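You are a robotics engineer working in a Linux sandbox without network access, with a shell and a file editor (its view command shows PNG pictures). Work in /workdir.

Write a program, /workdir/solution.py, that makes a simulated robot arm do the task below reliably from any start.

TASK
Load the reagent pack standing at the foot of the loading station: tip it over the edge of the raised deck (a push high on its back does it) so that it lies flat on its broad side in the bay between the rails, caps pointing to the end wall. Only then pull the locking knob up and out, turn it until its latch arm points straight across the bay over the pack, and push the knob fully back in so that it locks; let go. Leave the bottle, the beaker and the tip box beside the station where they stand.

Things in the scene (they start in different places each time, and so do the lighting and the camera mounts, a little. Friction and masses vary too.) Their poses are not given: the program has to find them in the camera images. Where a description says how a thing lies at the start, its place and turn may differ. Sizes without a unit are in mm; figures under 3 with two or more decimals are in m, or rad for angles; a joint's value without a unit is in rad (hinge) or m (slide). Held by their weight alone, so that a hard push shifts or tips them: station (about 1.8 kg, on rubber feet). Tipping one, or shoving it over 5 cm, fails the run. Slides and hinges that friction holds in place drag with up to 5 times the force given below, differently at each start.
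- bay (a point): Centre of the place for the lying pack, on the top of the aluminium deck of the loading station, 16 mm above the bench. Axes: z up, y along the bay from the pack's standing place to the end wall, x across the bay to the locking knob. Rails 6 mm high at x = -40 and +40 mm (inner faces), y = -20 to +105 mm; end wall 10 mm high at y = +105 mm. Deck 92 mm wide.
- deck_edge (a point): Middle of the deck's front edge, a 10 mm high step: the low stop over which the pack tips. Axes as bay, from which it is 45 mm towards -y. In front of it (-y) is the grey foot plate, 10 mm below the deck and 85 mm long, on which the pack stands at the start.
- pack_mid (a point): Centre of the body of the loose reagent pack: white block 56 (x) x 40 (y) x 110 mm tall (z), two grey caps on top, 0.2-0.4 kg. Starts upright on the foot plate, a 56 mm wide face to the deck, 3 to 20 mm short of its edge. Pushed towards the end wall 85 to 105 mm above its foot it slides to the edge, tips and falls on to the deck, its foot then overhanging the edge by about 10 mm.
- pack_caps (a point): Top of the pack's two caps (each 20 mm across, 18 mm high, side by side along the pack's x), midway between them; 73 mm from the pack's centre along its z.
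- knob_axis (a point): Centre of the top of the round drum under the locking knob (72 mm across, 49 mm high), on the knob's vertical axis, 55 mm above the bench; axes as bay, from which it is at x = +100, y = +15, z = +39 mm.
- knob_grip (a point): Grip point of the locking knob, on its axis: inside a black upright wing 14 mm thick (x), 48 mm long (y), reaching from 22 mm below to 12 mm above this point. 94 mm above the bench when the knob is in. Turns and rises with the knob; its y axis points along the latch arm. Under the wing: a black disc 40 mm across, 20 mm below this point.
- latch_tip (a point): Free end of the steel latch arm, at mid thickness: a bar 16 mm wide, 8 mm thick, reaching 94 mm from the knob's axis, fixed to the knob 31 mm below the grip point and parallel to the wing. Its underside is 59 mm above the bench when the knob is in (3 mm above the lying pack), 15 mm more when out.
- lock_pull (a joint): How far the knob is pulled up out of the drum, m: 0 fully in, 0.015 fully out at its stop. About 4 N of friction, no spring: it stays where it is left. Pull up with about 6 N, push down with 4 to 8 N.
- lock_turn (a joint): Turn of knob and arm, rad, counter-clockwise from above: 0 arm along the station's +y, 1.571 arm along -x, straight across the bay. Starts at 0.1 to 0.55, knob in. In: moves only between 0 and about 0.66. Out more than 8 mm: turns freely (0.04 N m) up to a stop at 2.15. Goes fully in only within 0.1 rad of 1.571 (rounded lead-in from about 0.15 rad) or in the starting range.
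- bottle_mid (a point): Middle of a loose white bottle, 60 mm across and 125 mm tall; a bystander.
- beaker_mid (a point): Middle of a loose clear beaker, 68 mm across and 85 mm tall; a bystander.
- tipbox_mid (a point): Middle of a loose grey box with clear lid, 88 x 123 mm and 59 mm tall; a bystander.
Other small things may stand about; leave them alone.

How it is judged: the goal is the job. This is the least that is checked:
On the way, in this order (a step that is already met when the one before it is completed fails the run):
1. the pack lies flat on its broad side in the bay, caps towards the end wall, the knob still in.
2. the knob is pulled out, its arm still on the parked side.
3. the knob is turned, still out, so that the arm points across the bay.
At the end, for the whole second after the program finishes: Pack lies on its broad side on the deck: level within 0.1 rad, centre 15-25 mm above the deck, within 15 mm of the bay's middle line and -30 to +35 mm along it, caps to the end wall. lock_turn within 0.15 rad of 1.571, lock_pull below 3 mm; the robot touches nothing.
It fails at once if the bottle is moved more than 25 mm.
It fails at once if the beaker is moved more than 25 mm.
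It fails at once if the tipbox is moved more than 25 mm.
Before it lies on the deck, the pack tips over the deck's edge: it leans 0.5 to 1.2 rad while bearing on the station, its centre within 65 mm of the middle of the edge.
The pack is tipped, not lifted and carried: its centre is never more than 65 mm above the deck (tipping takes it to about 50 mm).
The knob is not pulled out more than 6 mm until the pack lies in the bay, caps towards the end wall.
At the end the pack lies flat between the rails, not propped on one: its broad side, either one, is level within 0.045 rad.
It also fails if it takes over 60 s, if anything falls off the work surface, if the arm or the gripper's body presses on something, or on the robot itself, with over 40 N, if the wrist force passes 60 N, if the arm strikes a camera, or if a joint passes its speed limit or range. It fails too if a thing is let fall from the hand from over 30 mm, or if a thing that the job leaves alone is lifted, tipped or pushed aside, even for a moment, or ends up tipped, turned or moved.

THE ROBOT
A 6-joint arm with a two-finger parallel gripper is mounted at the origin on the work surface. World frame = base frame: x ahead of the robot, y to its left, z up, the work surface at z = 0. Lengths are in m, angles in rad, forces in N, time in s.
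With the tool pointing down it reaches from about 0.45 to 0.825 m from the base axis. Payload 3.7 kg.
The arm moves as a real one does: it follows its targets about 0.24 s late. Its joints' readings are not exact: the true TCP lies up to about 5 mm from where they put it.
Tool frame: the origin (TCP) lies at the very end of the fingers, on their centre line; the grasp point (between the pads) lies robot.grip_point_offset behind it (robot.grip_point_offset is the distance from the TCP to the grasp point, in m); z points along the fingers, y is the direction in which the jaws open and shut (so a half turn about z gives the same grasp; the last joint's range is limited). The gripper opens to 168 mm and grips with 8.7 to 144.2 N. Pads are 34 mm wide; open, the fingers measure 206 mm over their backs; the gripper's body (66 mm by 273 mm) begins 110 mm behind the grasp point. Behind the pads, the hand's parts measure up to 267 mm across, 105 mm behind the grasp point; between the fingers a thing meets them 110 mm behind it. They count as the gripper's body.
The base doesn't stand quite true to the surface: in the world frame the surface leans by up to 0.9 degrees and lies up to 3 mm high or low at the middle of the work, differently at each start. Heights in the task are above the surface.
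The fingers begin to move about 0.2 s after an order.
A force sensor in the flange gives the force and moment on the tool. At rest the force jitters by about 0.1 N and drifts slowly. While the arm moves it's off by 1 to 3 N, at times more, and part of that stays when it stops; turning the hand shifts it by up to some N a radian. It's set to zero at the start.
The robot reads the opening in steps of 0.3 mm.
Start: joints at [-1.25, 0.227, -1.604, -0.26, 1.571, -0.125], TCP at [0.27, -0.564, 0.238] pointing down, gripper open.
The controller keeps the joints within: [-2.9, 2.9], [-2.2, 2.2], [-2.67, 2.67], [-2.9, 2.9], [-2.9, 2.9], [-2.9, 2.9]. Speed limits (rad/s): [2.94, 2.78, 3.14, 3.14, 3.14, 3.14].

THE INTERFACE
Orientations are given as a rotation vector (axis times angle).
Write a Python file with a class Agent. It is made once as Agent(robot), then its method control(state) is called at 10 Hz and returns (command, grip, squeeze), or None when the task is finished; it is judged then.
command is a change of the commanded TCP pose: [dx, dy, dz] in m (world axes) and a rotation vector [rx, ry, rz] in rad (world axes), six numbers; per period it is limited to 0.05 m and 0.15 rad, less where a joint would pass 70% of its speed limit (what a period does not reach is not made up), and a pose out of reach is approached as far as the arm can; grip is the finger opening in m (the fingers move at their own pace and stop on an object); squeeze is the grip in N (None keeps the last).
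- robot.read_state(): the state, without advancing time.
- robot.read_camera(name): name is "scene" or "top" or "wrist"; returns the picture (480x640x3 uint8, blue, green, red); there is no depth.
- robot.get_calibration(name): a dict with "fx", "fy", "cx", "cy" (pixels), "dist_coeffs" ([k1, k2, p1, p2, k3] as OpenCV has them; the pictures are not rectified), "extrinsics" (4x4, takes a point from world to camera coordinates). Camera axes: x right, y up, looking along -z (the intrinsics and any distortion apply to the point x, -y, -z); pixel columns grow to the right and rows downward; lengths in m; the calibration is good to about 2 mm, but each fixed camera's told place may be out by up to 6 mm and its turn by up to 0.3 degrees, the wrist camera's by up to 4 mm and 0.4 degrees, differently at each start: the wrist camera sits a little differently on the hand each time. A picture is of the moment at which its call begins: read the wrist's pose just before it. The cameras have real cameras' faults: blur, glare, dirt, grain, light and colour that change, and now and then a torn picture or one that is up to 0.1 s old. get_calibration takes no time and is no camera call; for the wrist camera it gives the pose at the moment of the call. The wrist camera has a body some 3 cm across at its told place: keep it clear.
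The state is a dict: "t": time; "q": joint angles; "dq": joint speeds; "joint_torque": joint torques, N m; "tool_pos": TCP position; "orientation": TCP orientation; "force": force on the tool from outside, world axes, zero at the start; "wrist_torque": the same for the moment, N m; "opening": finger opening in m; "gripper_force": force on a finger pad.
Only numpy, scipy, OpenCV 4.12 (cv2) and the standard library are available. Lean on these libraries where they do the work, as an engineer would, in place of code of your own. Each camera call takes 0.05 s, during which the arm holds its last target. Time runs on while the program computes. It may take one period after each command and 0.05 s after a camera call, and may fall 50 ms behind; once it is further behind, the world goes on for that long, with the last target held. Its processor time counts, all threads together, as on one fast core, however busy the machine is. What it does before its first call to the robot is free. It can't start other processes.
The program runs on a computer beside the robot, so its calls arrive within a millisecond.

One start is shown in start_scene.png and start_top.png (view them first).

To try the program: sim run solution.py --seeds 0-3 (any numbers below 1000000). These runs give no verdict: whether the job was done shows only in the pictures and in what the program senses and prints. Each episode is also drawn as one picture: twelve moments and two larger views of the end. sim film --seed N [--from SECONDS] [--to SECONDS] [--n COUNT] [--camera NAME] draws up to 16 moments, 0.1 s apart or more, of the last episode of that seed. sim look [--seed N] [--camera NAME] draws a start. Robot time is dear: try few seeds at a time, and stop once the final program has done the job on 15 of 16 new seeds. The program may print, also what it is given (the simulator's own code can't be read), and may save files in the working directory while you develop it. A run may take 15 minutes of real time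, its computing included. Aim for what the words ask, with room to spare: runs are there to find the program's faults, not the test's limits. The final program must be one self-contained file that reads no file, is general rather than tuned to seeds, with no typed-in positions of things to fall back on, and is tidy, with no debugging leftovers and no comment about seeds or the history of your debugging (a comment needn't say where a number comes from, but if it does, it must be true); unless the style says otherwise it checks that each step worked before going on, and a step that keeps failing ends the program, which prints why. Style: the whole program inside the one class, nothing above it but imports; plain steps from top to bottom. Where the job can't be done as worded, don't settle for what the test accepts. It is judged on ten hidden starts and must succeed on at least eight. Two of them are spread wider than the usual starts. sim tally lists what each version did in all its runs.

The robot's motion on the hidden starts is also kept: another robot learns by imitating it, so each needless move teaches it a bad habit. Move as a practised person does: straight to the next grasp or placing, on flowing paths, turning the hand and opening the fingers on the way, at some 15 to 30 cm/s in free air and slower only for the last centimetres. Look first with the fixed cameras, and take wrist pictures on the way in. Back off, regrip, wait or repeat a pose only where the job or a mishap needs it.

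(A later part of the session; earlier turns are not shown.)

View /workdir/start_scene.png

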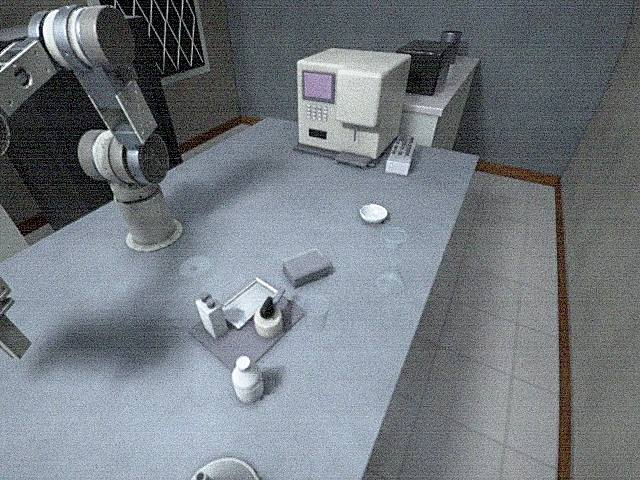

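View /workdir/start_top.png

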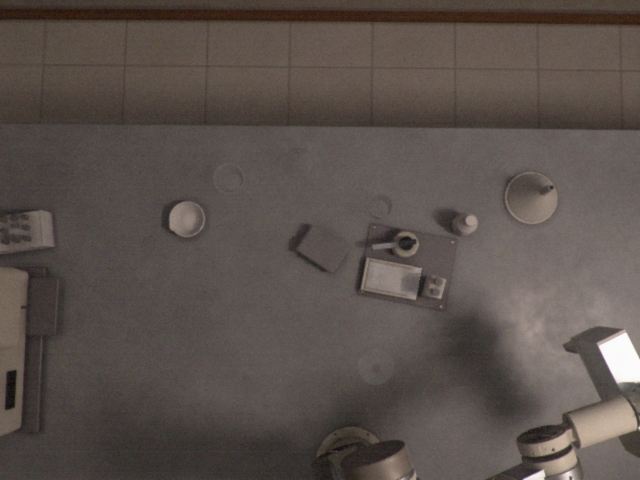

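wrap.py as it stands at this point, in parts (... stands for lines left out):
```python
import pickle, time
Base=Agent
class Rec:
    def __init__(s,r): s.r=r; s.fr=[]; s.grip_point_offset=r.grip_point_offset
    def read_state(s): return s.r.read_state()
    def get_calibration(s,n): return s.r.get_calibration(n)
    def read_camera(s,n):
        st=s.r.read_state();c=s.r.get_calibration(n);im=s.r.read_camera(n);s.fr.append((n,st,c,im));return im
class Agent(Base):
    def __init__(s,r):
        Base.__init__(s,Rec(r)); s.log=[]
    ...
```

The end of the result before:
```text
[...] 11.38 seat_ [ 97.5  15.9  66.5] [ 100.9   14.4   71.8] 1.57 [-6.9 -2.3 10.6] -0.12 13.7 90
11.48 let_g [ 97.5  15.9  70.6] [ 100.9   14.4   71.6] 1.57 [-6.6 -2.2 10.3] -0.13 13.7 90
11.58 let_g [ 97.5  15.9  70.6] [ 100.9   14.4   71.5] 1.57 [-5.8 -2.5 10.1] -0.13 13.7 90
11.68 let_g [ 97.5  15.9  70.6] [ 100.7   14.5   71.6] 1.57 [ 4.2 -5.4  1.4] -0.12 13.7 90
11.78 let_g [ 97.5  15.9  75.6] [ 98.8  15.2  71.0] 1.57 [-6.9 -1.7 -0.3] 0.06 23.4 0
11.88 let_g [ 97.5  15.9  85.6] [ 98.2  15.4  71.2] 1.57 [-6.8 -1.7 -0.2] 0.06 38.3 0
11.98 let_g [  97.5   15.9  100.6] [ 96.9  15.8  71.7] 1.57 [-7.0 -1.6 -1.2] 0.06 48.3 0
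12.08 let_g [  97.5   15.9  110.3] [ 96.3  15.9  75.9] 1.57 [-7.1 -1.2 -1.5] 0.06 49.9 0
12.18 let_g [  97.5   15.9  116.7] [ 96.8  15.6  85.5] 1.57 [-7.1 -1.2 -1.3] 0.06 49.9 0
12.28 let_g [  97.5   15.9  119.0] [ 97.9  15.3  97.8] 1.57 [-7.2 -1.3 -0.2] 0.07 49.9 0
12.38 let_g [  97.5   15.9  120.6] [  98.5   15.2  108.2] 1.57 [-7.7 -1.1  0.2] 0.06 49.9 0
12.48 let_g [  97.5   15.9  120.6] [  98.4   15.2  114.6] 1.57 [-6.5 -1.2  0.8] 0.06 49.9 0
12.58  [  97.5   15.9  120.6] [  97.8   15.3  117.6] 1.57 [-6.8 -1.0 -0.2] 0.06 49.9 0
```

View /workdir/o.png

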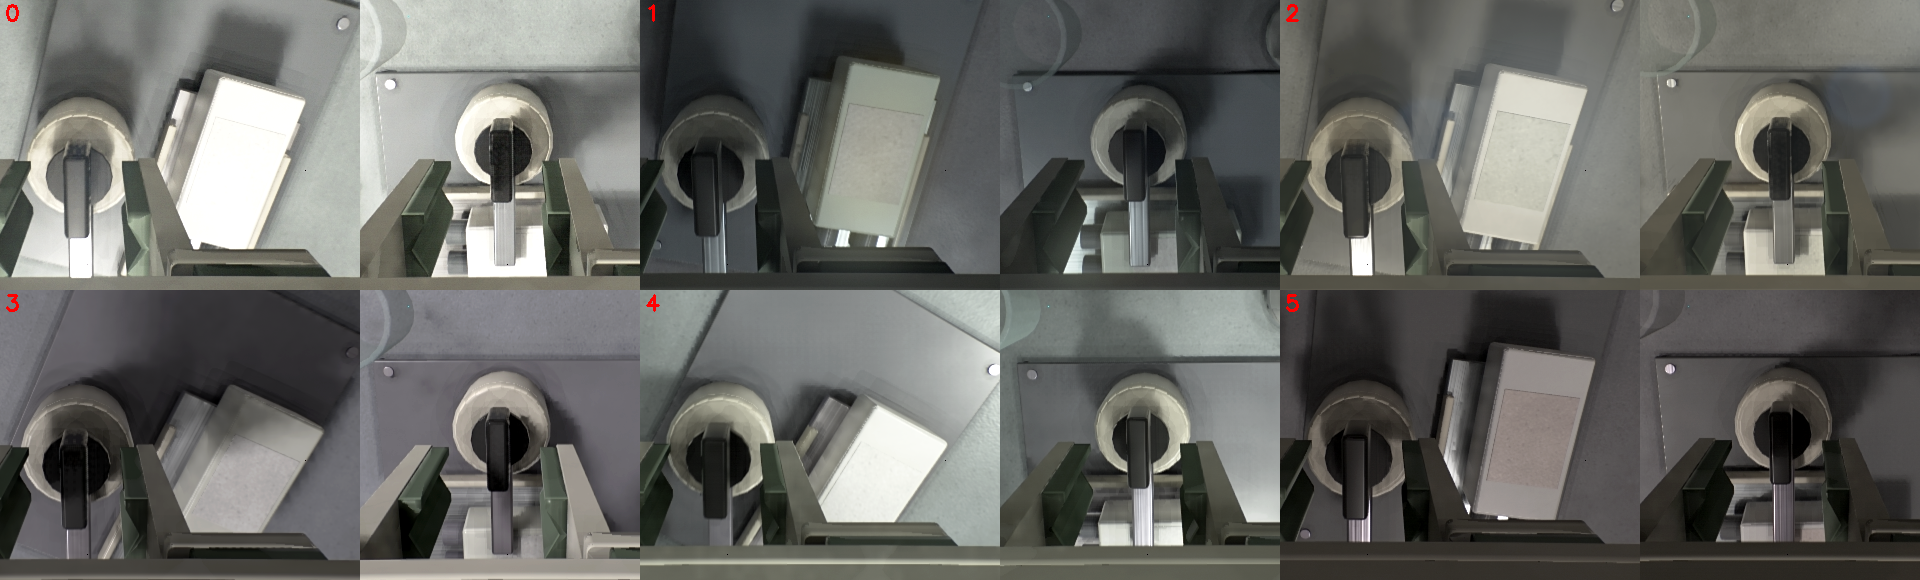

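```bash
cd /workdir; python3 - <<'E'
s=open('dev.py').read()
def sub(a,b,new):
    global s
    i=s.index(a);j=s.index(b,i);s=s[:i]+new+s[j:]
sub("    KNOB = ","    def __init__",'''    DECK = 0.016           # the deck's height above the bench
    KNOB = (0.100, 0.015)  # the knob's axis
    STROKE = 0.015         # the knob's travel
    LOCKED = np.pi / 2     # the knob's turn with the latch across the bay
    PUSH_HEIGHT = 0.085    # fingertips above the deck: 95 mm above the pack's foot
    GRIP_HEIGHT = 0.070    # fingertips above the deck: 20 mm down the wing
    CLEAR_HEIGHT = 0.140   # fingertips above the deck: clear of the knob and the standing pack
    PUSH_OPENING = 0.018   # both fingers bear on the pack's back and keep it square
    KNOB_OPENING = 0.050
    PACK_OPENING = 0.078
    LIGHT, FIRM = 12.0, 90.0  # grip forces for the pack and for the knob

''')
sub("    def job(","    def find_station",'''    def job(self):
        self.commanded = self.tool_frame(self.state)
        self.target = np.r_[self.state["tool_pos"], self.hand_yaw()]
        self.opening, self.squeeze, self.speed = self.state["opening"], self.LIGHT, 0.0
        self.find_station()
        self.calibrate_wrist_camera()
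        self.sent_at = self.robot.read_state()["t"]

        pack = "standing"
        for _ in range(3):
            yield from self.tip_pack() if pack == "standing" else self.square_pack()
            yield from self.reach_knob()
            pack = self.inspect_pack()
            if pack == "flat":
                break
            yield from self.rise(self.CLEAR_HEIGHT)
        else:
            raise RuntimeError(f"the pack is still {pack} after three tries")

        yield from self.grip_knob()
        for _ in range(3):
            out = yield from self.pull_knob()
            turned = out and (yield from self.turn_knob())
            seated = yield from self.seat_knob()
            if turned and seated:
                break
        yield from self.let_go()
        if not (turned and seated):
            raise RuntimeError("the knob does not " + ("go back in" if turned else "turn" if out else "come out"))
        self.inspect_latch()

''')
s=s.replace("v[1], 0.016, v[2]","v[1], self.DECK, v[2]").replace("values[1], 0.016,","values[1], self.DECK,")
s=s.replace('''    def find_station(self):
''','''    def find_station(self):
        """Find the station, the knob's turn and the standing pack with the top camera."""
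''')
s=s.replace("[x, y, yaw, 0.33, 0, -0.076, 0], [0.003","[x, y, yaw, 0.33, 0, -0.076, 0],\n                                 [0.003").replace("            values, _ = self.fit(view, place","            # The knob and the pack are sought around the middle of their ranges on the station.\n            values, _ = self.fit(view, place")
sub("            told = view","            print('mount'",'''
            def place(v):
                moved = np.linalg.inv(view["extrinsics"]) @ self.pose(*v) @ view["extrinsics"]
                return [(body, moved @ frame) for body, frame in view["hand"]]

            values, support = self.fit(view, place, np.zeros(4), [0.0025, 0.0025, 0.0025, 0.004])
''')
s=s.replace("if support > 0.5:\n                self.mount","if support > 0.4:\n                self.mount")
sub("    def tip_pack","    # ---------------------------------------------------------------- moving",'''    def tip_pack(self):
        """Come down behind the pack and push high on its back until it is past its balance."""
        x, touch = self.pack[0], self.pack[1] - 0.020 - 0.018  # less half the pack and half a finger
        self.opening, self.sightings = self.PUSH_OPENING, []
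        yield from self.glide(lambda: [self.on_station(x, touch - 0.050, 0.205),
                                       self.on_station(x, touch - 0.040, self.PUSH_HEIGHT),
                                       self.on_station(x, touch - 0.010, self.PUSH_HEIGHT)],
                              0.30, 0.06, self.watch_pack)
        yield from self.glide(lambda: [self.on_station(x / 2, -0.045, self.PUSH_HEIGHT)], 0.06, 0.06)

    def square_pack(self):
        """Slide a pack that has landed askew or on a rail into the middle of the bay."""
        x, y, yaw = self.pack[:3]
        x, y = x + 0.025 * yaw, y - 0.025  # held towards its foot, clear of the drum
        self.opening = self.PACK_OPENING
        yield from self.glide(lambda: [self.on_station(x, y, z, yaw) for z in (self.CLEAR_HEIGHT, 0.080, 0.020)], 0.15)
        yield from self.hold_until(lambda: self.state["tool_pos"][2] < self.target[2] + 0.008)
        yield from self.grip(0.056, self.LIGHT, "the pack")
        yield from self.glide(lambda: [self.on_station(0, -0.025, 0.020)], 0.03)
        yield from self.hold_until(lambda: np.linalg.norm(self.state["tool_pos"] - self.target[:3]) < 0.003)
        yield from self.release(self.PACK_OPENING)
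        yield from self.rise(0.075)
        self.pack = np.zeros(4)

    def reach_knob(self):
        """Swing over the knob and come down with the open jaws on either side of its wing."""
        self.opening, self.sightings = self.KNOB_OPENING, []
        yield from self.glide(lambda: [self.on_station(0, -0.030, self.PUSH_HEIGHT + 0.010),
                                       self.on_station(0.030, -0.005, self.CLEAR_HEIGHT, self.turn / 2),
                                       self.on_station(*self.KNOB, self.CLEAR_HEIGHT, self.turn),
                                       self.on_station(*self.KNOB, self.GRIP_HEIGHT + 0.030, self.turn)],
                              0.18, 0.06, self.watch_knob)
        yield from self.glide(lambda: [self.on_station(*self.KNOB, self.GRIP_HEIGHT, self.turn)],
                              0.06, 0.0, self.watch_knob)
        if not self.sightings:
            raise RuntimeError("the wrist camera did not find the knob")

    def inspect_pack(self):
        """Tell whether the pack is "flat" in the bay, "askew" or "standing"."""
        bay = self.pose(*self.station)
        for _ in range(4):
            view = self.picture("wrist")
            down, is_down = self.fit(view, lambda v: [(self.pack_model, bay @ self.lying(*v))],
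                                     [self.pack[0], -0.008, 0, 0], [0.005, 0.008, 0.04, 0.03], view["hand"])
            up, is_up = self.fit(view, lambda v: [(self.pack_model, bay @ self.standing(*v))],
                                 [self.pack[0], -0.072, 0], [0.004, 0.006, 0.05], view["hand"])
            print('lying', down.round(4), round(is_down, 2), 'up', up.round(4), round(is_up, 2))  #D
            if is_up > max(is_down, 0.4):
                self.pack = up
                return "standing"
            if is_down > 0.3:
                x, y, yaw, lean = self.pack = down
                return "flat" if abs(x) + 0.03 * abs(yaw) < 0.012 and abs(lean) < 0.07 and y > -0.024 else "askew"
        raise RuntimeError("the pack is neither in the bay nor on the foot plate")

    def grip_knob(self):
        yield from self.grip(0.014, self.FIRM, "the knob's wing")
        self.knob_in = self.state["tool_pos"][2]

    def pull_knob(self):
        """Pull by the knob's stroke and no further: more would lift the station."""
        while self.target[2] < self.knob_in + self.STROKE:
            self.target[2] = min(self.target[2] + 0.003, self.knob_in + self.STROKE)
            yield self.command()
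        return (yield from self.hold_until(lambda: self.pulled() > self.STROKE - 0.002 and self.station_stayed_down()))

    def turn_knob(self):
        """Turn the latch across the bay, easing the pull so that the station stands firmly."""
        start, end = self.target[3], self.on_station(*self.KNOB, 0, self.LOCKED)[3]
        lowest = self.knob_in + self.STROKE - 0.003
        for share in np.linspace(0, 1, 4 + int(abs(end - start) / 0.10))[1:]:
            if abs(self.state["wrist_torque"][2]) > 1.0:
                self.target[3] = self.hand_yaw()
                return False
            self.target[3] = start + (end - start) * share ** 2 * (3 - 2 * share)
            self.target[2] = max(self.target[2] + 6e-5 * min(self.state["force"][2] + 2, 0), lowest)
            self.give_way()
            yield self.command()
        return (yield from self.hold_until(lambda: abs(self.hand_yaw() - end) < 0.05))

    def seat_knob(self):
        """Push down until the knob is back at the height at which it was gripped, or meets its seat."""
        strides, drag = [], []
        for _ in range(40):
            push = self.state["force"][2]
            if 0.002 < self.pulled() < 0.012:
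                drag.append(push)
            on_seat = self.pulled() < 0.0015 and drag and push > np.median(drag) + 4
            if self.pulled() < 0.0002 or on_seat or push > 25:
                break
            # The arm runs about three periods behind its target.
            strides.append(np.clip(self.pulled() - sum(strides[-3:]), 0.0006, 0.003))
            self.target[2] -= strides[-1]
            self.give_way()
            yield self.command()
        print('seated', round(self.pulled(), 4), np.median(drag).round(1), round(push, 1), len(strides))  #D
        return self.pulled() < 0.0015

    def let_go(self):
        yield from self.release(self.KNOB_OPENING)
        yield from self.rise(self.GRIP_HEIGHT + 0.050)
        yield from self.hold_until(lambda: self.state["tool_pos"][2] > self.target[2] - 0.005)

    def inspect_latch(self):
        self.turn = self.LOCKED
        for _ in range(3):
            values, support = self.sight_knob()
            print('latch', (values - [*self.station, 0]).round(4), round(support, 2))  #D
            if support > 0.3 and abs(values[4] - self.LOCKED) < 0.1:
                print("Done: the pack lies in the bay and the knob is locked.")
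                return
        raise RuntimeError("the latch is not seen across the bay")

    # ---------------------------------------------------------------- looking on the way

    def watch_pack(self):
        """Correct the station's place from the foot plate and the standing pack."""
        if np.linalg.norm(self.state["tool_pos"][:2] - self.station[:2]) > 0.21:
            return

        def place(v):
            bay = self.pose(*v)
            return [(self.station_model, bay), (self.pack_model, bay @ self.standing(*self.pack))]

        view = self.picture("wrist")
        values, support = self.fit(view, place, self.station, [0.007, 0.007, 0.003, 0.003], view["hand"])
        print('pack', round(self.state['t'], 2), values.round(4), round(support, 2))  #D
        if support > 0.4:
            self.sightings.append(values)
            self.station[:2] = np.median([self.station, *self.sightings[-2:]], axis=0)[:2]

    def watch_knob(self):
        """Correct the station's pose and the knob's turn; the median drops a late or torn picture."""
        if np.linalg.norm(self.state["tool_pos"][:2] - self.on_station(*self.KNOB, 0)[:2]) > 0.05:
            return
        values, support = self.sight_knob()
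        print('knob', round(self.state['t'], 2), values.round(4), round(support, 2), self.state['tool_pos'].round(3))  #D
        if support > 0.33:
            self.sightings.append(values)
            values = np.median(self.sightings[-3:], axis=0)
            self.station, self.turn = values[:4], values[4]

    def sight_knob(self):
        """The station's pose and the knob's turn in a wrist picture, and their support."""
        def place(v):
            bay = self.pose(*v[:4])
            return [(self.station_model, bay), (self.knob_model, bay @ self.pose(*self.KNOB, 0, v[4]))]

        view = self.picture("wrist")
        return self.fit(view, place, [*self.station, self.turn], [0.005, 0.005, 0.004, 0.005, 0.03],
                        [*view["hand"], self.pack_in_bay()])

    def station_stayed_down(self):
        """Check that the station has not risen with the held knob, and follow it if it has turned."""
        view = self.picture("wrist")
        knob = self.pose(*self.state["tool_pos"] - [0, 0, self.GRIP_HEIGHT], self.hand_yaw() + np.pi / 2)
        values, support = self.fit(view, lambda v: [(self.station_model, self.pose(*v))], self.station,
                                   [0.003, 0.003, 0.005, 0.03],
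                                   [*view["hand"], (self.knob_model, knob), self.pack_in_bay()])
        print('pulled', round(self.pulled(), 4), (values - self.station).round(4), round(support, 2))  #D
        if support > 0.45 and abs(values[3] - self.station[3]) > 0.04:
            self.station[3] = values[3]
        return support > 0.25 and values[2] - self.station[2] < 0.007

    def pack_in_bay(self):
        return self.pack_model, self.pose(*self.station) @ self.lying(self.pack[0], -0.008, 0, 0)

''')
s=s.replace("self.opening, self.SQUEEZE","self.opening, self.squeeze").replace("cruise, arrival, watch=None","cruise, arrival=0.0, watch=None")
s=s.replace('''            if (1 - done) * way[-1] < arrival * period:
                return
''','''            if arrival and (1 - done) * way[-1] < arrival * period:
                return  # the next move carries on at this speed
        self.speed = 0.0

    def rise(self, height):
        above = np.r_[self.target[:2], self.station[2] + height, self.target[3]]
        yield from self.glide(lambda: [above], 0.15)

    def hold_until(self, condition, patience=1.5):
        deadline = self.state["t"] + patience
        while not condition():
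            if self.state["t"] > deadline:
                return False
            yield self.command()
        return True

    def grip(self, width, squeeze, name):
        self.opening, self.squeeze = 0.0, squeeze
        if not (yield from self.hold_until(lambda: self.state["gripper_force"] > squeeze / 2
                                           and abs(self.state["opening"] - width) < 0.004)):
            raise RuntimeError(f"the fingers did not close on {name}")

    def release(self, opening):
        free, self.opening = self.state["opening"] + 0.004, opening
        if not (yield from self.hold_until(lambda: self.state["opening"] > free)):
            raise RuntimeError("the fingers do not open")
        self.target[2] = self.state["tool_pos"][2]

    def give_way(self):
        """Yield a little to a sideways force of more than 5 N."""
        force = self.state["force"][:2]
        self.target[:2] += 3e-5 * (force - np.clip(force, -5, 5))

    def pulled(self):
        return self.state["tool_pos"][2] - self.knob_in

    def hand_yaw(self):
        frame = self.tool_frame(self.state)
        return np.arctan2(frame[1, 0], frame[0, 0])
''')
sub("    @staticmethod\n    def yaw_of","    @staticmethod\n    def pose","")
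sub("    def lying","    @staticmethod",'''    def lying(self, x, y, yaw, lean):
        """The pack on its broad side; it leans sideways when one edge rests on a rail."""
        return self.pose(x, y, 0.020 + 0.028 * abs(lean), yaw, roll=-np.pi / 2, pitch=lean)

''')
sub("            (disc(100, 15, 36)","        self.knob_model =",'''            (disc(100, 15, 36), -10, 37, "all"), (box(-62, 148, -130, 122), -16, -10, "top"),
            *[(disc(x, y, 4), -10, -8, "top") for x in (-50, 136) for y in (-118, 110)])
''')
s=s.replace("            5, (box(-46, 46, -45","            7, (box(-46, 46, -45")
s=s.replace("        self.station_model = ","        # Deck, end wall, rails, drum, foot plate and its screws.\n        self.station_model = ").replace("        self.knob_model = ","        # Wing, disc and latch arm.\n        self.knob_model = ").replace("        half_pad = ","        # The two halves of a grooved pad, and the finger behind it.\n        half_pad = ").replace("        self.scatter = np","        # Trial offsets for the search in fit().\n        self.scatter = np")
sub('        """From convex prisms','        pieces, solids','''        """From convex prisms (outline, z0, z1, shown edges; mm) make short edge pieces and solids (m).

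        A prism shows "all" its edges or those of its "top" face at z1; with None it only hides things.
        """
''')
s=s.replace("'all'",'"all"').replace("likeness > 0.45 and support > 0.4","likeness > 0.4 and support > 0.3")
open('dev.py','w').write(s)
E
cat > go.sh <<'E'
cat dev.py $2 wrap.py > run.py; sim run run.py --seeds $1 > out.txt; grep -v -e '^    knob' -e '^    pack' -e drawn -e printed -e d/r_ out.txt | sed 's/(forces.*limit)//'; python3 sm.py
E
sh go.sh 6-13; python3 lg.py $(grep -o 'd/r_.*pkl' out.txt | head -1) 2.2; python3 - <<'E'
import pickle,glob,numpy as np
for f in sorted(glob.glob('d/r_*')):
    log,fr,e=pickle.load(open(f,'rb'));q=np.array([l[0]['q'] for l in log]);r=[np.hypot(*l[0]['tool_pos'][:2]) for l in log]
    print(e['station'].round(2),round(min(r),3),q.min(0).round(2),q.max(0).round(2))
E
```

View /workdir/o.png

```text
seed 6: ran (12.57 s, 0.12 s of it while the program computed)
  peaks : {'wrist_N': 27.99, 'joint_speed': 0.39}
    top [ 0.5372  0.0254 -0.0836  0.4124  0.0057 -0.0773  0.0229] 0.7272902727127075 0.6495726495726496
    mount [ 0.0009 -0.0013  0.0022  0.0032] 0.8214285714285714
    lying [ 0.0018 -0.0073  0.0289 -0.0197] 0.6 up [ 0.0097 -0.086   0.0011] 0.15
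    pulled 0.0147 [-0.001   0.0006  0.0026  0.    ] 0.59
    seated -0.0001 7.8 11.9 12
    latch [ 1.8000e-03 -3.0000e-04 -1.4000e-03  2.2000e-03  1.5832e+00] 0.48
    Done: the pack lies in the bay and the knob is locked.
seed 7: ran (12.17 s, 0.12 s of it while the program computed)
  peaks : {'wrist_N': 45.8, 'joint_speed': 0.36}
    top [ 0.438  -0.0139 -0.1921  0.4407 -0.0018 -0.0747  0.0382] 0.7022993564605713 0.6543026706231454
    mount [-0.001  -0.001   0.0001  0.0044] 0.8571428571428571
    lying [-0.0049 -0.0057  0.013   0.0094] 0.76 up [ 0.0007 -0.0851 -0.0078] 0.13
    pulled 0.0131 [0.0001 0.0006 0.0033 0.0014] 0.57
    seated -0.0002 10.7 24.5 12
    latch [ 2.1000e-03 -8.0000e-04  2.8000e-03  2.0000e-03  1.5635e+00] 0.54
    Done: the pack lies in the bay and the knob is locked.
seed 8: ran (12.17 s, 0.12 s of it while the program computed)
  peaks : {'wrist_N': 24.7, 'joint_speed': 0.4}
    top [ 0.5753 -0.1585 -0.0754  0.2019 -0.0017 -0.0771  0.0738] 0.6787591576576233 0.5908440629470673
    mount [-0.0012 -0.0015  0.0003 -0.0024] 0.8095238095238095
    lying [-0.0034 -0.0076  0.0172  0.0128] 0.72 up [-0.0016 -0.0843 -0.0272] 0.16
    pulled 0.0141 [-0.0007  0.0005  0.0009 -0.0036] 0.53
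    seated 0.0001 10.1 10.4 11
    latch [ 2.5000e-03 -2.0000e-04  1.0000e-04 -2.9000e-03  1.5735e+00] 0.58
    Done: the pack lies in the bay and the knob is locked.
seed 9: ran (12.87 s, 0.12 s of it while the program computed)
  peaks : {'wrist_N': 22.51, 'joint_speed': 0.41}
    top [ 0.6243 -0.0304  0.1925  0.1091  0.0032 -0.0741  0.1076] 0.6764010190963745 0.5905848787446505
    mount [ 0.0016 -0.0001  0.0003  0.0009] 0.8690476190476191
    lying [ 0.0014 -0.0132  0.0078  0.0142] 0.75 up [-0.0052 -0.0884 -0.0029] 0.18
    pulled 0.0135 [-0.0019  0.0002  0.0013  0.0023] 0.53
    seated -0.0 6.5 6.0 12
    latch [-1.0000e-04  7.0000e-04 -1.6000e-03  4.4000e-03  1.5589e+00] 0.56
    Done: the pack lies in the bay and the knob is locked.
seed 10: ran (12.52 s, 0.17 s of it while the program computed)
  peaks : {'wrist_N': 33.39, 'joint_speed': 0.4}
    top [ 5.245e-01 -3.780e-02 -2.500e-01  3.039e-01  5.000e-04 -8.220e-02
      7.710e-02] 0.7169042825698853 0.637660485021398
    mount [-0.003  -0.0021 -0.0024  0.0032] 0.8452380952380952
    lying [-0.0017 -0.0029  0.0226 -0.0324] 0.57 up [ 0.0014 -0.057   0.0389] 0.23
    pulled 0.0142 [-0.0003  0.0006  0.0035 -0.0025] 0.51
    seated -0.0001 10.3 15.5 12
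    latch [ 2.8000e-03 -4.0000e-04 -1.6000e-03  7.0000e-04  1.5445e+00] 0.51
    Done: the pack lies in the bay and the knob is locked.
seed 11: ran (12.11 s, 0.16 s of it while the program computed)
  peaks : {'wrist_N': 26.13, 'joint_speed': 0.36}
    top [ 0.4906 -0.0315 -0.3266  0.5374 -0.005  -0.0735 -0.0252] 0.6425212025642395 0.637660485021398
    mount [ 0.0017 -0.0031 -0.0026  0.0001] 0.8928571428571429
    lying [-0.0076 -0.0112  0.0194 -0.0154] 0.74 up [-0.0016 -0.0888  0.0228] 0.15
    pulled 0.0137 [-0.0011  0.0001  0.0004  0.0011] 0.58
    seated -0.0001 3.6 7.8 11
    latch [ 1.1000e-03 -4.0000e-04  5.0000e-04  1.6000e-03  1.5657e+00] 0.54
    Done: the pack lies in the bay and the knob is locked.
seed 12: ran (12.62 s, 0.17 s of it while the program computed)
  peaks : {'wrist_N': 26.92, 'joint_speed': 0.37}
    top [ 0.6064  0.013  -0.2281  0.5129 -0.0018 -0.0803 -0.1662] 0.685792088508606 0.5585714285714286
    mount [-0.0008  0.0003  0.0024  0.0003] 0.7976190476190477
    lying [-0.0026 -0.0038  0.0013 -0.0296] 0.78 up [-0.0027 -0.08   -0.0005] 0.17
    pulled 0.0144 [ 0.0003 -0.0002  0.0003 -0.0016] 0.56
    seated 0.0001 11.1 10.7 12
    latch [ 5.000e-04  1.200e-03 -2.900e-03 -3.900e-03  1.573e+00] 0.61
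    Done: the pack lies in the bay and the knob is locked.
seed 13: ran (12.74 s, 0.14 s of it while the program computed)
  peaks : {'wrist_N': 25.1, 'joint_speed': 0.38}
    top [ 0.5841  0.1499 -0.1683  0.4982 -0.003  -0.0745 -0.0549] 0.6875569820404053 0.6557610241820768
    mount [ 0.0022 -0.0005  0.0008 -0.0001] 0.8214285714285714
    lying [-0.0062 -0.0118 -0.001   0.0039] 0.7 up [-0.0014 -0.0698  0.009 ] 0.2
    pulled 0.0137 [-0.0025  0.0002  0.0009  0.0008] 0.52
    seated -0.0 8.5 8.1 12
    latch [ 0.0000e+00 -2.0000e-04 -3.8000e-03  3.1000e-03  1.5506e+00] 0.54
    Done: the pack lies in the bay and the knob is locked.
8 run
6 d/r_1799215982290.pkl grip [ 0. -1.  1.] pull -11.0 | turn fz -13.8..2.5 tq -0.24 out 14.7..15.3| seat fz 25.6 lat 19.8
7 d/r_1799215982243.pkl grip [-10.   1.  13.] pull -13.8 | turn fz -6.0..5.7 tq -0.20 out 13.1..15.3| seat fz 42.2 lat 26.6
8 d/r_1799215982089.pkl grip [ 2.  1. -1.] pull -13.3 | turn fz -9.6..-5.3 tq -0.22 out 14.1..14.7| seat fz 19.4 lat 13.3
9 d/r_1799215982352.pkl grip [ 3. -1. -2.] pull -10.9 | turn fz -10.3..2.8 tq -0.12 out 13.5..14.9| seat fz 18.0 lat 16.6
10 d/r_1799216004757.pkl grip [-4.  2.  6.] pull -14.2 | turn fz -8.0..-3.0 tq -0.09 out 14.2..14.7| seat fz 29.3 lat 19.8
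11 d/r_1799216004667.pkl grip [-3. -0.  4.] pull -7.3 | turn fz -5.9..1.1 tq -0.15 out 13.7..14.8| seat fz 20.0 lat 16.6
12 d/r_1799216005789.pkl grip [-5. -1.  5.] pull -14.0 | turn fz -10.3..-1.1 tq -0.11 out 14.4..15.2| seat fz 23.2 lat 15.7
13 d/r_1799216003701.pkl grip [ 4.  1. -2.] pull -11.1 | turn fz -9.9..2.1 tq -0.21 out 13.7..14.9| seat fz 20.7 lat 16.1
 2.22 tip_p [   4.5 -160.7  110.6] [ -13.3 -212.2  178.4] 0.07 [ 2.4 -0.2  0.4] 0.02 17.9 0
 2.37 tip_p [   6.9 -146.4   91.4] [  -0.5 -181.8  158.1] 0.04 [ 1.0  1.5 -0.6] 0.00 17.9 0
 2.52 tip_p [   9.2 -131.0   85.1] [   4.4 -167.1  132.4] 0.03 [ 2.3 -1.3 -0.1] 0.01 17.9 0
 2.67 tip_p [   8.9 -125.1   85.1] [   5.9 -155.2  108.1] 0.02 [ 1.6 -0.5 -0.8] -0.01 17.9 0
 2.77 tip_p [   8.6 -119.1   85.0] [   6.9 -145.7   97.1] 0.02 [ 1.0 -1.2 -1.4] 0.01 17.9 0
 2.87 tip_p [   8.3 -113.1   85.0] [   8.0 -135.7   90.9] 0.02 [ 1.0 -0.7 -0.6] -0.00 17.9 0
 2.97 tip_p [   8.0 -107.1   85.0] [   8.9 -127.8   88.7] 0.02 [ 1.6 -1.3 -0.7] -0.00 17.9 0
 3.07 tip_p [   7.7 -101.1   85.0] [   9.2 -121.5   88.1] 0.02 [ 1.3 -0.9 -0.1] 0.02 17.9 0
 3.17 tip_p [  7.4 -95.1  84.9] [   9.1 -115.6   87.5] 0.02 [ 1.5 -1.8  0.6] -0.00 17.9 0
 3.27 tip_p [  7.1 -89.1  84.9] [   8.7 -109.6   86.8] 0.02 [ 1.1 -2.4  0.8] 0.02 17.9 0
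 3.37 tip_p [  6.8 -83.1  84.9] [   8.1 -103.5   86.1] 0.02 [ 1.1 -1.6  0.9] 0.02 17.9 0
 3.47 tip_p [  6.5 -77.1  84.9] [  7.6 -97.4  85.6] 0.02 [ 1.5 -1.5  0.5] 0.00 17.9 0
 3.57 tip_p [  6.2 -71.1  84.8] [  7.3 -91.3  85.5] 0.02 [ 1.1 -2.0 -0.0] 0.01 17.9 0
 3.67 tip_p [  5.9 -65.1  84.8] [  7.0 -85.3  85.6] 0.02 [ 0.2 -1.7 -0.1] 0.04 17.9 0
 3.77 tip_p [  5.6 -59.1  84.8] [  6.8 -79.2  85.7] 0.02 [ 0.8 -1.6  0.3] 0.01 17.9 0
 3.87 tip_p [  5.3 -53.1  84.8] [  6.5 -73.3  85.7] 0.02 [ 0.9 -1.1 -1.0] 0.01 17.9 0
 3.97 tip_p [  5.0 -47.2  84.7] [  6.2 -67.3  85.7] 0.02 [ 1.2 -0.5 -0.3] -0.00 17.9 0
 4.07 reach [  4.6 -38.5  91.4] [  5.9 -61.3  85.7] 0.02 [ 1.0 -1.5  0.2] 0.01 17.9 0
 4.17 reach [  8.4 -28.0 102.8] [  5.6 -55.3  85.7] 0.02 [ 1.0 -1.6 -0.7] 0.02 17.9 0
 4.27 reach [ 16.1 -19.1 116.4] [  4.3 -48.5  86.4] 0.02 [ 0.3 -1.3 -0.5] 0.02 17.9 0
 4.37 reach [ 26.9 -11.4 128.4] [  5.1 -40.2  92.2] 0.03 [ 0.7 -0.5 -1.8] -0.00 27.7 0
 4.47 reach [ 41.4  -4.1 136.1] [  9.9 -31.1 103.0] 0.07 [-0.1 -1.2 -0.6] 0.02 42.6 0
 4.57 reach [  57.9    2.1  139.4] [ 17.3 -22.2 115.3] 0.11 [ 0.3 -1.0  0.3] 0.02 48.9 0
 4.67 reach [  75.1    7.4  139.0] [ 28.0 -14.2 127.3] 0.17 [-0.2 -1.0  1.6] 0.00 49.9 0
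 4.77 reach [  90.5   12.1  131.6] [ 41.4  -6.9 136.1] 0.23 [ 0.1 -1.4  1.4] 0.04 49.9 0
 4.87 reach [  99.8   15.0  113.4] [ 56.4  -0.4 140.4] 0.28 [ 0.3 -0.4  1.0] 0.02 49.9 0
 5.02 reach [ 101.0   15.3  101.8] [  78.1    7.6  137.9] 0.35 [ 1.0  0.8  1.5] 0.01 49.9 0
 5.17 reach [ 100.8   15.4   92.8] [  91.7   12.4  125.8] 0.40 [ 1.3 -0.1  0.1] 0.02 49.9 0
 5.32 reach [ 100.6   15.3   83.9] [  97.7   14.4  111.4] 0.42 [ 0.6 -0.1 -0.1] 0.01 49.9 0
 5.47 reach [ 100.4   15.2   75.1] [ 101.0   14.7  102.0] 0.42 [ 0.6 -0.3  0.7] 0.02 49.9 0
 5.62 reach [ 100.1   15.1   71.1] [ 101.3   14.8   92.4] 0.42 [ 0.8  0.5  0.9] -0.00 49.9 0
 5.77 reach [ 100.0   15.0   70.0] [ 100.9   14.8   82.7] 0.42 [-0.9 -0.1  0.6] 0.00 49.9 0
 5.92 grip_ [ 100.0   15.0   70.0] [ 100.3   14.8   75.5] 0.41 [ 0.1 -0.4  0.0] 0.01 49.9 0
 6.07 grip_ [ 100.0   15.0   70.0] [ 100.3   14.8   72.6] 0.40 [ 0.0  0.1  0.2] -0.02 49.9 0
 6.17 grip_ [ 100.0   15.0   70.0] [ 100.4   14.8   71.9] 0.39 [ 0.4 -0.0  0.4] -0.01 49.9 0
 6.27 grip_ [ 100.0   15.0   70.0] [ 100.4   14.8   71.6] 0.39 [ 0.2  0.1  0.7] -0.01 40.4 0
 6.37 grip_ [ 100.0   15.0   70.0] [ 100.4   14.8   71.4] 0.39 [ 0.3 -0.0  0.3] -0.01 25.5 0
 6.47 pull_ [ 100.0   15.0   73.0] [ 100.4   14.8   71.3] 0.39 [ 0.3 -1.2  1.2] 0.12 13.7 90
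 6.57 pull_ [ 100.0   15.0   76.0] [ 100.4   14.8   71.3] 0.39 [-0.5 -1.0  2.4] 0.12 13.7 90
 6.67 pull_ [ 100.0   15.0   79.0] [ 100.2   14.8   71.3] 0.39 [ 6.6 -0.6 -1.1] 0.13 13.7 90
 6.77 pull_ [ 100.0   15.0   82.0] [ 98.6  14.7  71.5] 0.39 [  3.1   0.2 -11.0] 0.09 13.7 90
 6.87 pull_ [ 100.0   15.0   85.0] [ 98.1  14.7  73.6] 0.39 [ -0.2  -0.2 -10.5] 0.08 13.7 90
 6.97 pull_ [ 100.0   15.0   86.3] [ 98.3  14.7  77.1] 0.39 [ -3.4  -0.6 -10.5] 0.07 13.7 90
 7.07 pull_ [ 100.0   15.0   86.3] [ 99.1  14.7  80.9] 0.39 [ -3.6  -0.4 -10.1] 0.04 13.7 90
 7.17 pull_ [ 100.0   15.0   86.3] [ 99.8  14.7  84.2] 0.39 [-3.3 -1.0 -9.8] 0.03 13.7 90
 7.27 turn_ [ 100.0   15.0   85.8] [ 100.0   14.8   86.0] 0.39 [-3.2 -0.2 -9.6] 0.00 13.7 90
 7.42 turn_ [ 100.0   15.0   85.1] [ 100.0   14.7   86.5] 0.39 [ -0.4   0.3 -13.0] 0.00 13.7 90
 7.52 turn_ [ 100.0   15.0   84.5] [ 100.0   14.7   86.5] 0.40 [ -0.4   0.7 -13.4] -0.15 13.7 90
 7.62 turn_ [ 100.0   15.0   83.8] [ 100.0   14.7   86.5] 0.42 [ -0.7   1.0 -13.5] -0.16 13.7 90
 7.72 turn_ [ 100.0   15.0   83.3] [ 100.1   14.7   86.6] 0.46 [ -2.2   0.5 -13.4] -0.17 13.7 90
 7.82 turn_ [ 100.0   15.0   83.3] [ 100.6   14.7   86.5] 0.53 [ -2.2   0.6 -13.8] -0.18 13.7 90
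 7.92 turn_ [ 100.0   15.0   83.3] [ 101.0   14.6   86.4] 0.61 [-4.6  0.0 -8.6] -0.18 13.7 90
 8.02 turn_ [ 100.0   15.0   83.3] [ 101.3   14.6   86.4] 0.71 [-5.3  0.8 -6.5] -0.18 13.7 90
 8.12 turn_ [ 99.9  15.0  83.3] [ 101.4   14.6   86.4] 0.83 [-6.8  0.7 -5.7] -0.19 13.7 90
 8.22 turn_ [ 99.9  15.0  83.3] [ 101.4   14.7   86.4] 0.95 [-6.9  0.8 -4.9] -0.19 13.7 90
 8.32 turn_ [ 99.8  15.0  83.3] [ 101.5   14.7   86.4] 1.07 [-7.5  1.2 -3.8] -0.22 13.7 90
 8.42 turn_ [ 99.7  15.0  83.3] [ 101.5   14.7   86.4] 1.19 [-8.1  1.9 -3.1] -0.23 13.7 90
 8.52 turn_ [ 99.6  15.0  83.3] [ 101.5   14.8   86.4] 1.30 [-8.8  1.4 -1.5] -0.23 13.7 90
 8.62 turn_ [ 99.5  15.0  83.3] [ 101.5   14.8   86.3] 1.39 [-9.0  1.1 -0.6] -0.24 13.7 90
 8.72 turn_ [ 99.5  15.0  83.3] [ 101.5   14.8   86.3] 1.47 [-9.4  0.7  1.4] -0.23 13.7 90
 8.82 turn_ [ 99.5  15.0  83.3] [ 101.6   14.9   86.3] 1.52 [-10.4   0.6   2.5] -0.24 13.7 90
 8.92 seat_ [ 99.4  14.9  80.3] [ 101.5   14.9   86.3] 1.55 [-9.0  0.6  0.9] -0.23 13.7 90
 9.02 seat_ [ 99.3  14.9  77.3] [ 101.5   14.9   86.3] 1.56 [-8.7  1.5  1.0] -0.24 13.7 90
 9.12 seat_ [ 99.1  14.9  74.3] [ 101.7   14.9   86.3] 1.57 [-12.1   0.4   5.1] -0.23 13.7 90
 9.22 seat_ [ 98.9  14.9  71.3] [ 102.4   14.9   85.5] 1.57 [-12.2  -1.1   7.6] -0.22 13.7 90
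 9.32 seat_ [ 98.7  14.9  68.5] [ 102.3   14.8   83.0] 1.57 [-10.9  -0.3   8.0] -0.22 13.7 90
 9.42 seat_ [ 98.6  14.9  67.9] [ 102.3   14.8   80.2] 1.57 [-9.2 -0.1  7.4] -0.21 13.7 90
 9.52 seat_ [ 98.5  14.8  67.3] [ 102.2   14.8   77.4] 1.57 [-8.6  0.1  7.8] -0.23 13.7 90
 9.62 seat_ [ 98.4  14.8  66.7] [ 102.2   14.8   75.2] 1.57 [-6.9  0.7  7.9] -0.23 13.7 90
 9.72 seat_ [ 98.4  14.8  65.8] [ 102.2   14.8   74.0] 1.57 [-6.8  0.8  7.2] -0.23 13.7 90
 9.82 seat_ [ 98.3  14.8  65.2] [ 102.2   14.8   73.2] 1.57 [-7.2  0.9  7.4] -0.23 13.7 90
 9.92 seat_ [ 98.2  14.8  64.6] [ 102.1   14.8   72.5] 1.57 [-7.3  1.1  7.4] -0.24 13.7 90
10.02 seat_ [ 98.2  14.8  64.0] [ 102.1   14.8   71.7] 1.57 [-6.4  1.5  7.6] -0.24 13.7 90
10.12 let_g [ 98.2  14.8  64.0] [ 102.1   14.8   71.1] 1.57 [-8.1  1.5 11.9] -0.25 13.7 90
10.22 let_g [ 98.2  14.8  64.0] [ 102.3   14.9   71.0] 1.57 [-16.0   0.9  21.8] -0.25 13.7 90
10.32 let_g [ 98.2  14.8  64.0] [ 102.4   14.9   70.9] 1.57 [-19.8   0.5  25.6] -0.26 13.7 90
10.42 let_g [ 98.2  14.8  74.7] [ 101.8   14.6   69.7] 1.57 [-3.9 -1.0  1.3] -0.08 23.4 0
10.52 let_g [ 98.2  14.8  84.7] [ 100.6   14.5   67.8] 1.57 [-3.1 -0.3  0.1] -0.08 38.3 0
10.62 let_g [ 98.2  14.8  99.7] [ 98.3  14.4  67.4] 1.57 [-3.5 -0.7 -1.3] -0.08 48.3 0
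10.72 let_g [  98.2   14.8  109.5] [ 97.3  14.3  73.1] 1.57 [-3.2 -1.4 -1.9] -0.08 49.9 0
10.82 let_g [  98.2   14.8  116.0] [ 98.3  14.3  84.7] 1.57 [-2.7 -0.9 -0.8] -0.07 49.9 0
10.92 let_g [  98.2   14.8  118.4] [ 99.4  14.4  97.7] 1.57 [-3.4 -0.7  1.0] -0.08 49.9 0
11.02 let_g [  98.2   14.8  120.0] [  99.6   14.4  107.9] 1.57 [-4.2 -0.6  0.9] -0.10 49.9 0
11.12 let_g [  98.2   14.8  120.0] [  99.3   14.4  114.2] 1.57 [-3.1 -0.8  0.9] -0.07 49.9 0
11.22  [  98.2   14.8  120.0] [  98.7   14.3  117.2] 1.57 [-2.7 -0.7  0.5] -0.06 49.9 0
[0.48 0.06 0.02 0.34] 0.504 [-1.25 -0.08 -2.23 -0.77  1.57 -0.29] [ 0.06  0.35 -1.6  -0.26  1.57  1.11]
[0.42 0.11 0.01 0.22] 0.44 [-1.25 -0.31 -2.43 -0.84  1.57 -0.13] [ 0.13  0.25 -1.6  -0.26  1.57  1.33]
[0.48 0.06 0.02 0.34] 0.504 [-1.25 -0.08 -2.23 -0.78  1.57 -0.28] [ 0.06  0.34 -1.6  -0.26  1.57  1.11]
[0.45 0.04 0.01 0.05] 0.456 [-1.25 -0.2  -2.39 -0.82  1.57 -0.13] [-0.04  0.29 -1.6  -0.26  1.57  1.31]
[0.42 0.11 0.02 0.21] 0.434 [-1.25 -0.31 -2.45 -0.82  1.57 -0.13] [ 0.15  0.23 -1.6  -0.26  1.57  1.36]
[ 0.58 -0.09  0.01 -0.29] 0.573 [-1.25  0.09 -1.96 -0.71  1.57 -0.13] [-0.26  0.6  -1.54 -0.26  1.57  1.5 ]
[ 0.49  0.01  0.02 -0.3 ] 0.463 [-1.25 -0.23 -2.34 -0.78  1.57 -0.13] [-0.14  0.36 -1.6  -0.26  1.57  1.62]
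[ 0.46  0.12  0.01 -0.16] 0.423 [-1.25 -0.38 -2.44 -0.79  1.57 -0.13] [ 0.08  0.33 -1.6  -0.26  1.57  1.74]
[ 0.58 -0.16  0.02 -0.09] 0.608 [-1.25  0.18 -1.88 -0.68  1.57 -0.24] [-0.33  0.62 -1.51 -0.26  1.57  1.18]
[ 0.44 -0.01  0.01 -0.2 ] 0.434 [-1.25 -0.28 -2.45 -0.84  1.57 -0.13] [-0.17  0.26 -1.6  -0.26  1.57  1.45]
[ 0.54  0.03  0.02 -0.1 ] 0.526 [-1.25 -0.05 -2.12 -0.75  1.57 -0.13] [-0.06  0.49 -1.6  -0.26  1.57  1.48]
[ 0.62 -0.03  0.02  0.18] 0.594 [-1.25  0.14 -1.78 -0.65  1.57 -0.29] [-0.11  0.66 -1.43 -0.26  1.57  1.2 ]
[ 0.58  0.15  0.02 -0.17] 0.499 [-1.25 -0.14 -2.06 -0.73  1.57 -0.13] [ 0.1   0.62 -1.51 -0.26  1.57  1.77]
[ 0.5  -0.03  0.01 -0.34] 0.473 [-1.25 -0.19 -2.31 -0.78  1.57 -0.13] [-0.21  0.4  -1.6  -0.26  1.57  1.58]
[ 0.53 -0.04  0.01 -0.26] 0.521 [-1.25 -0.05 -2.17 -0.76  1.57 -0.13] [-0.2   0.47 -1.6  -0.26  1.57  1.51]
[ 0.61  0.01  0.02 -0.23] 0.549 [-1.25  0.02 -1.95 -0.7   1.57 -0.13] [-0.11  0.64 -1.46 -0.26  1.57  1.6 ]
```

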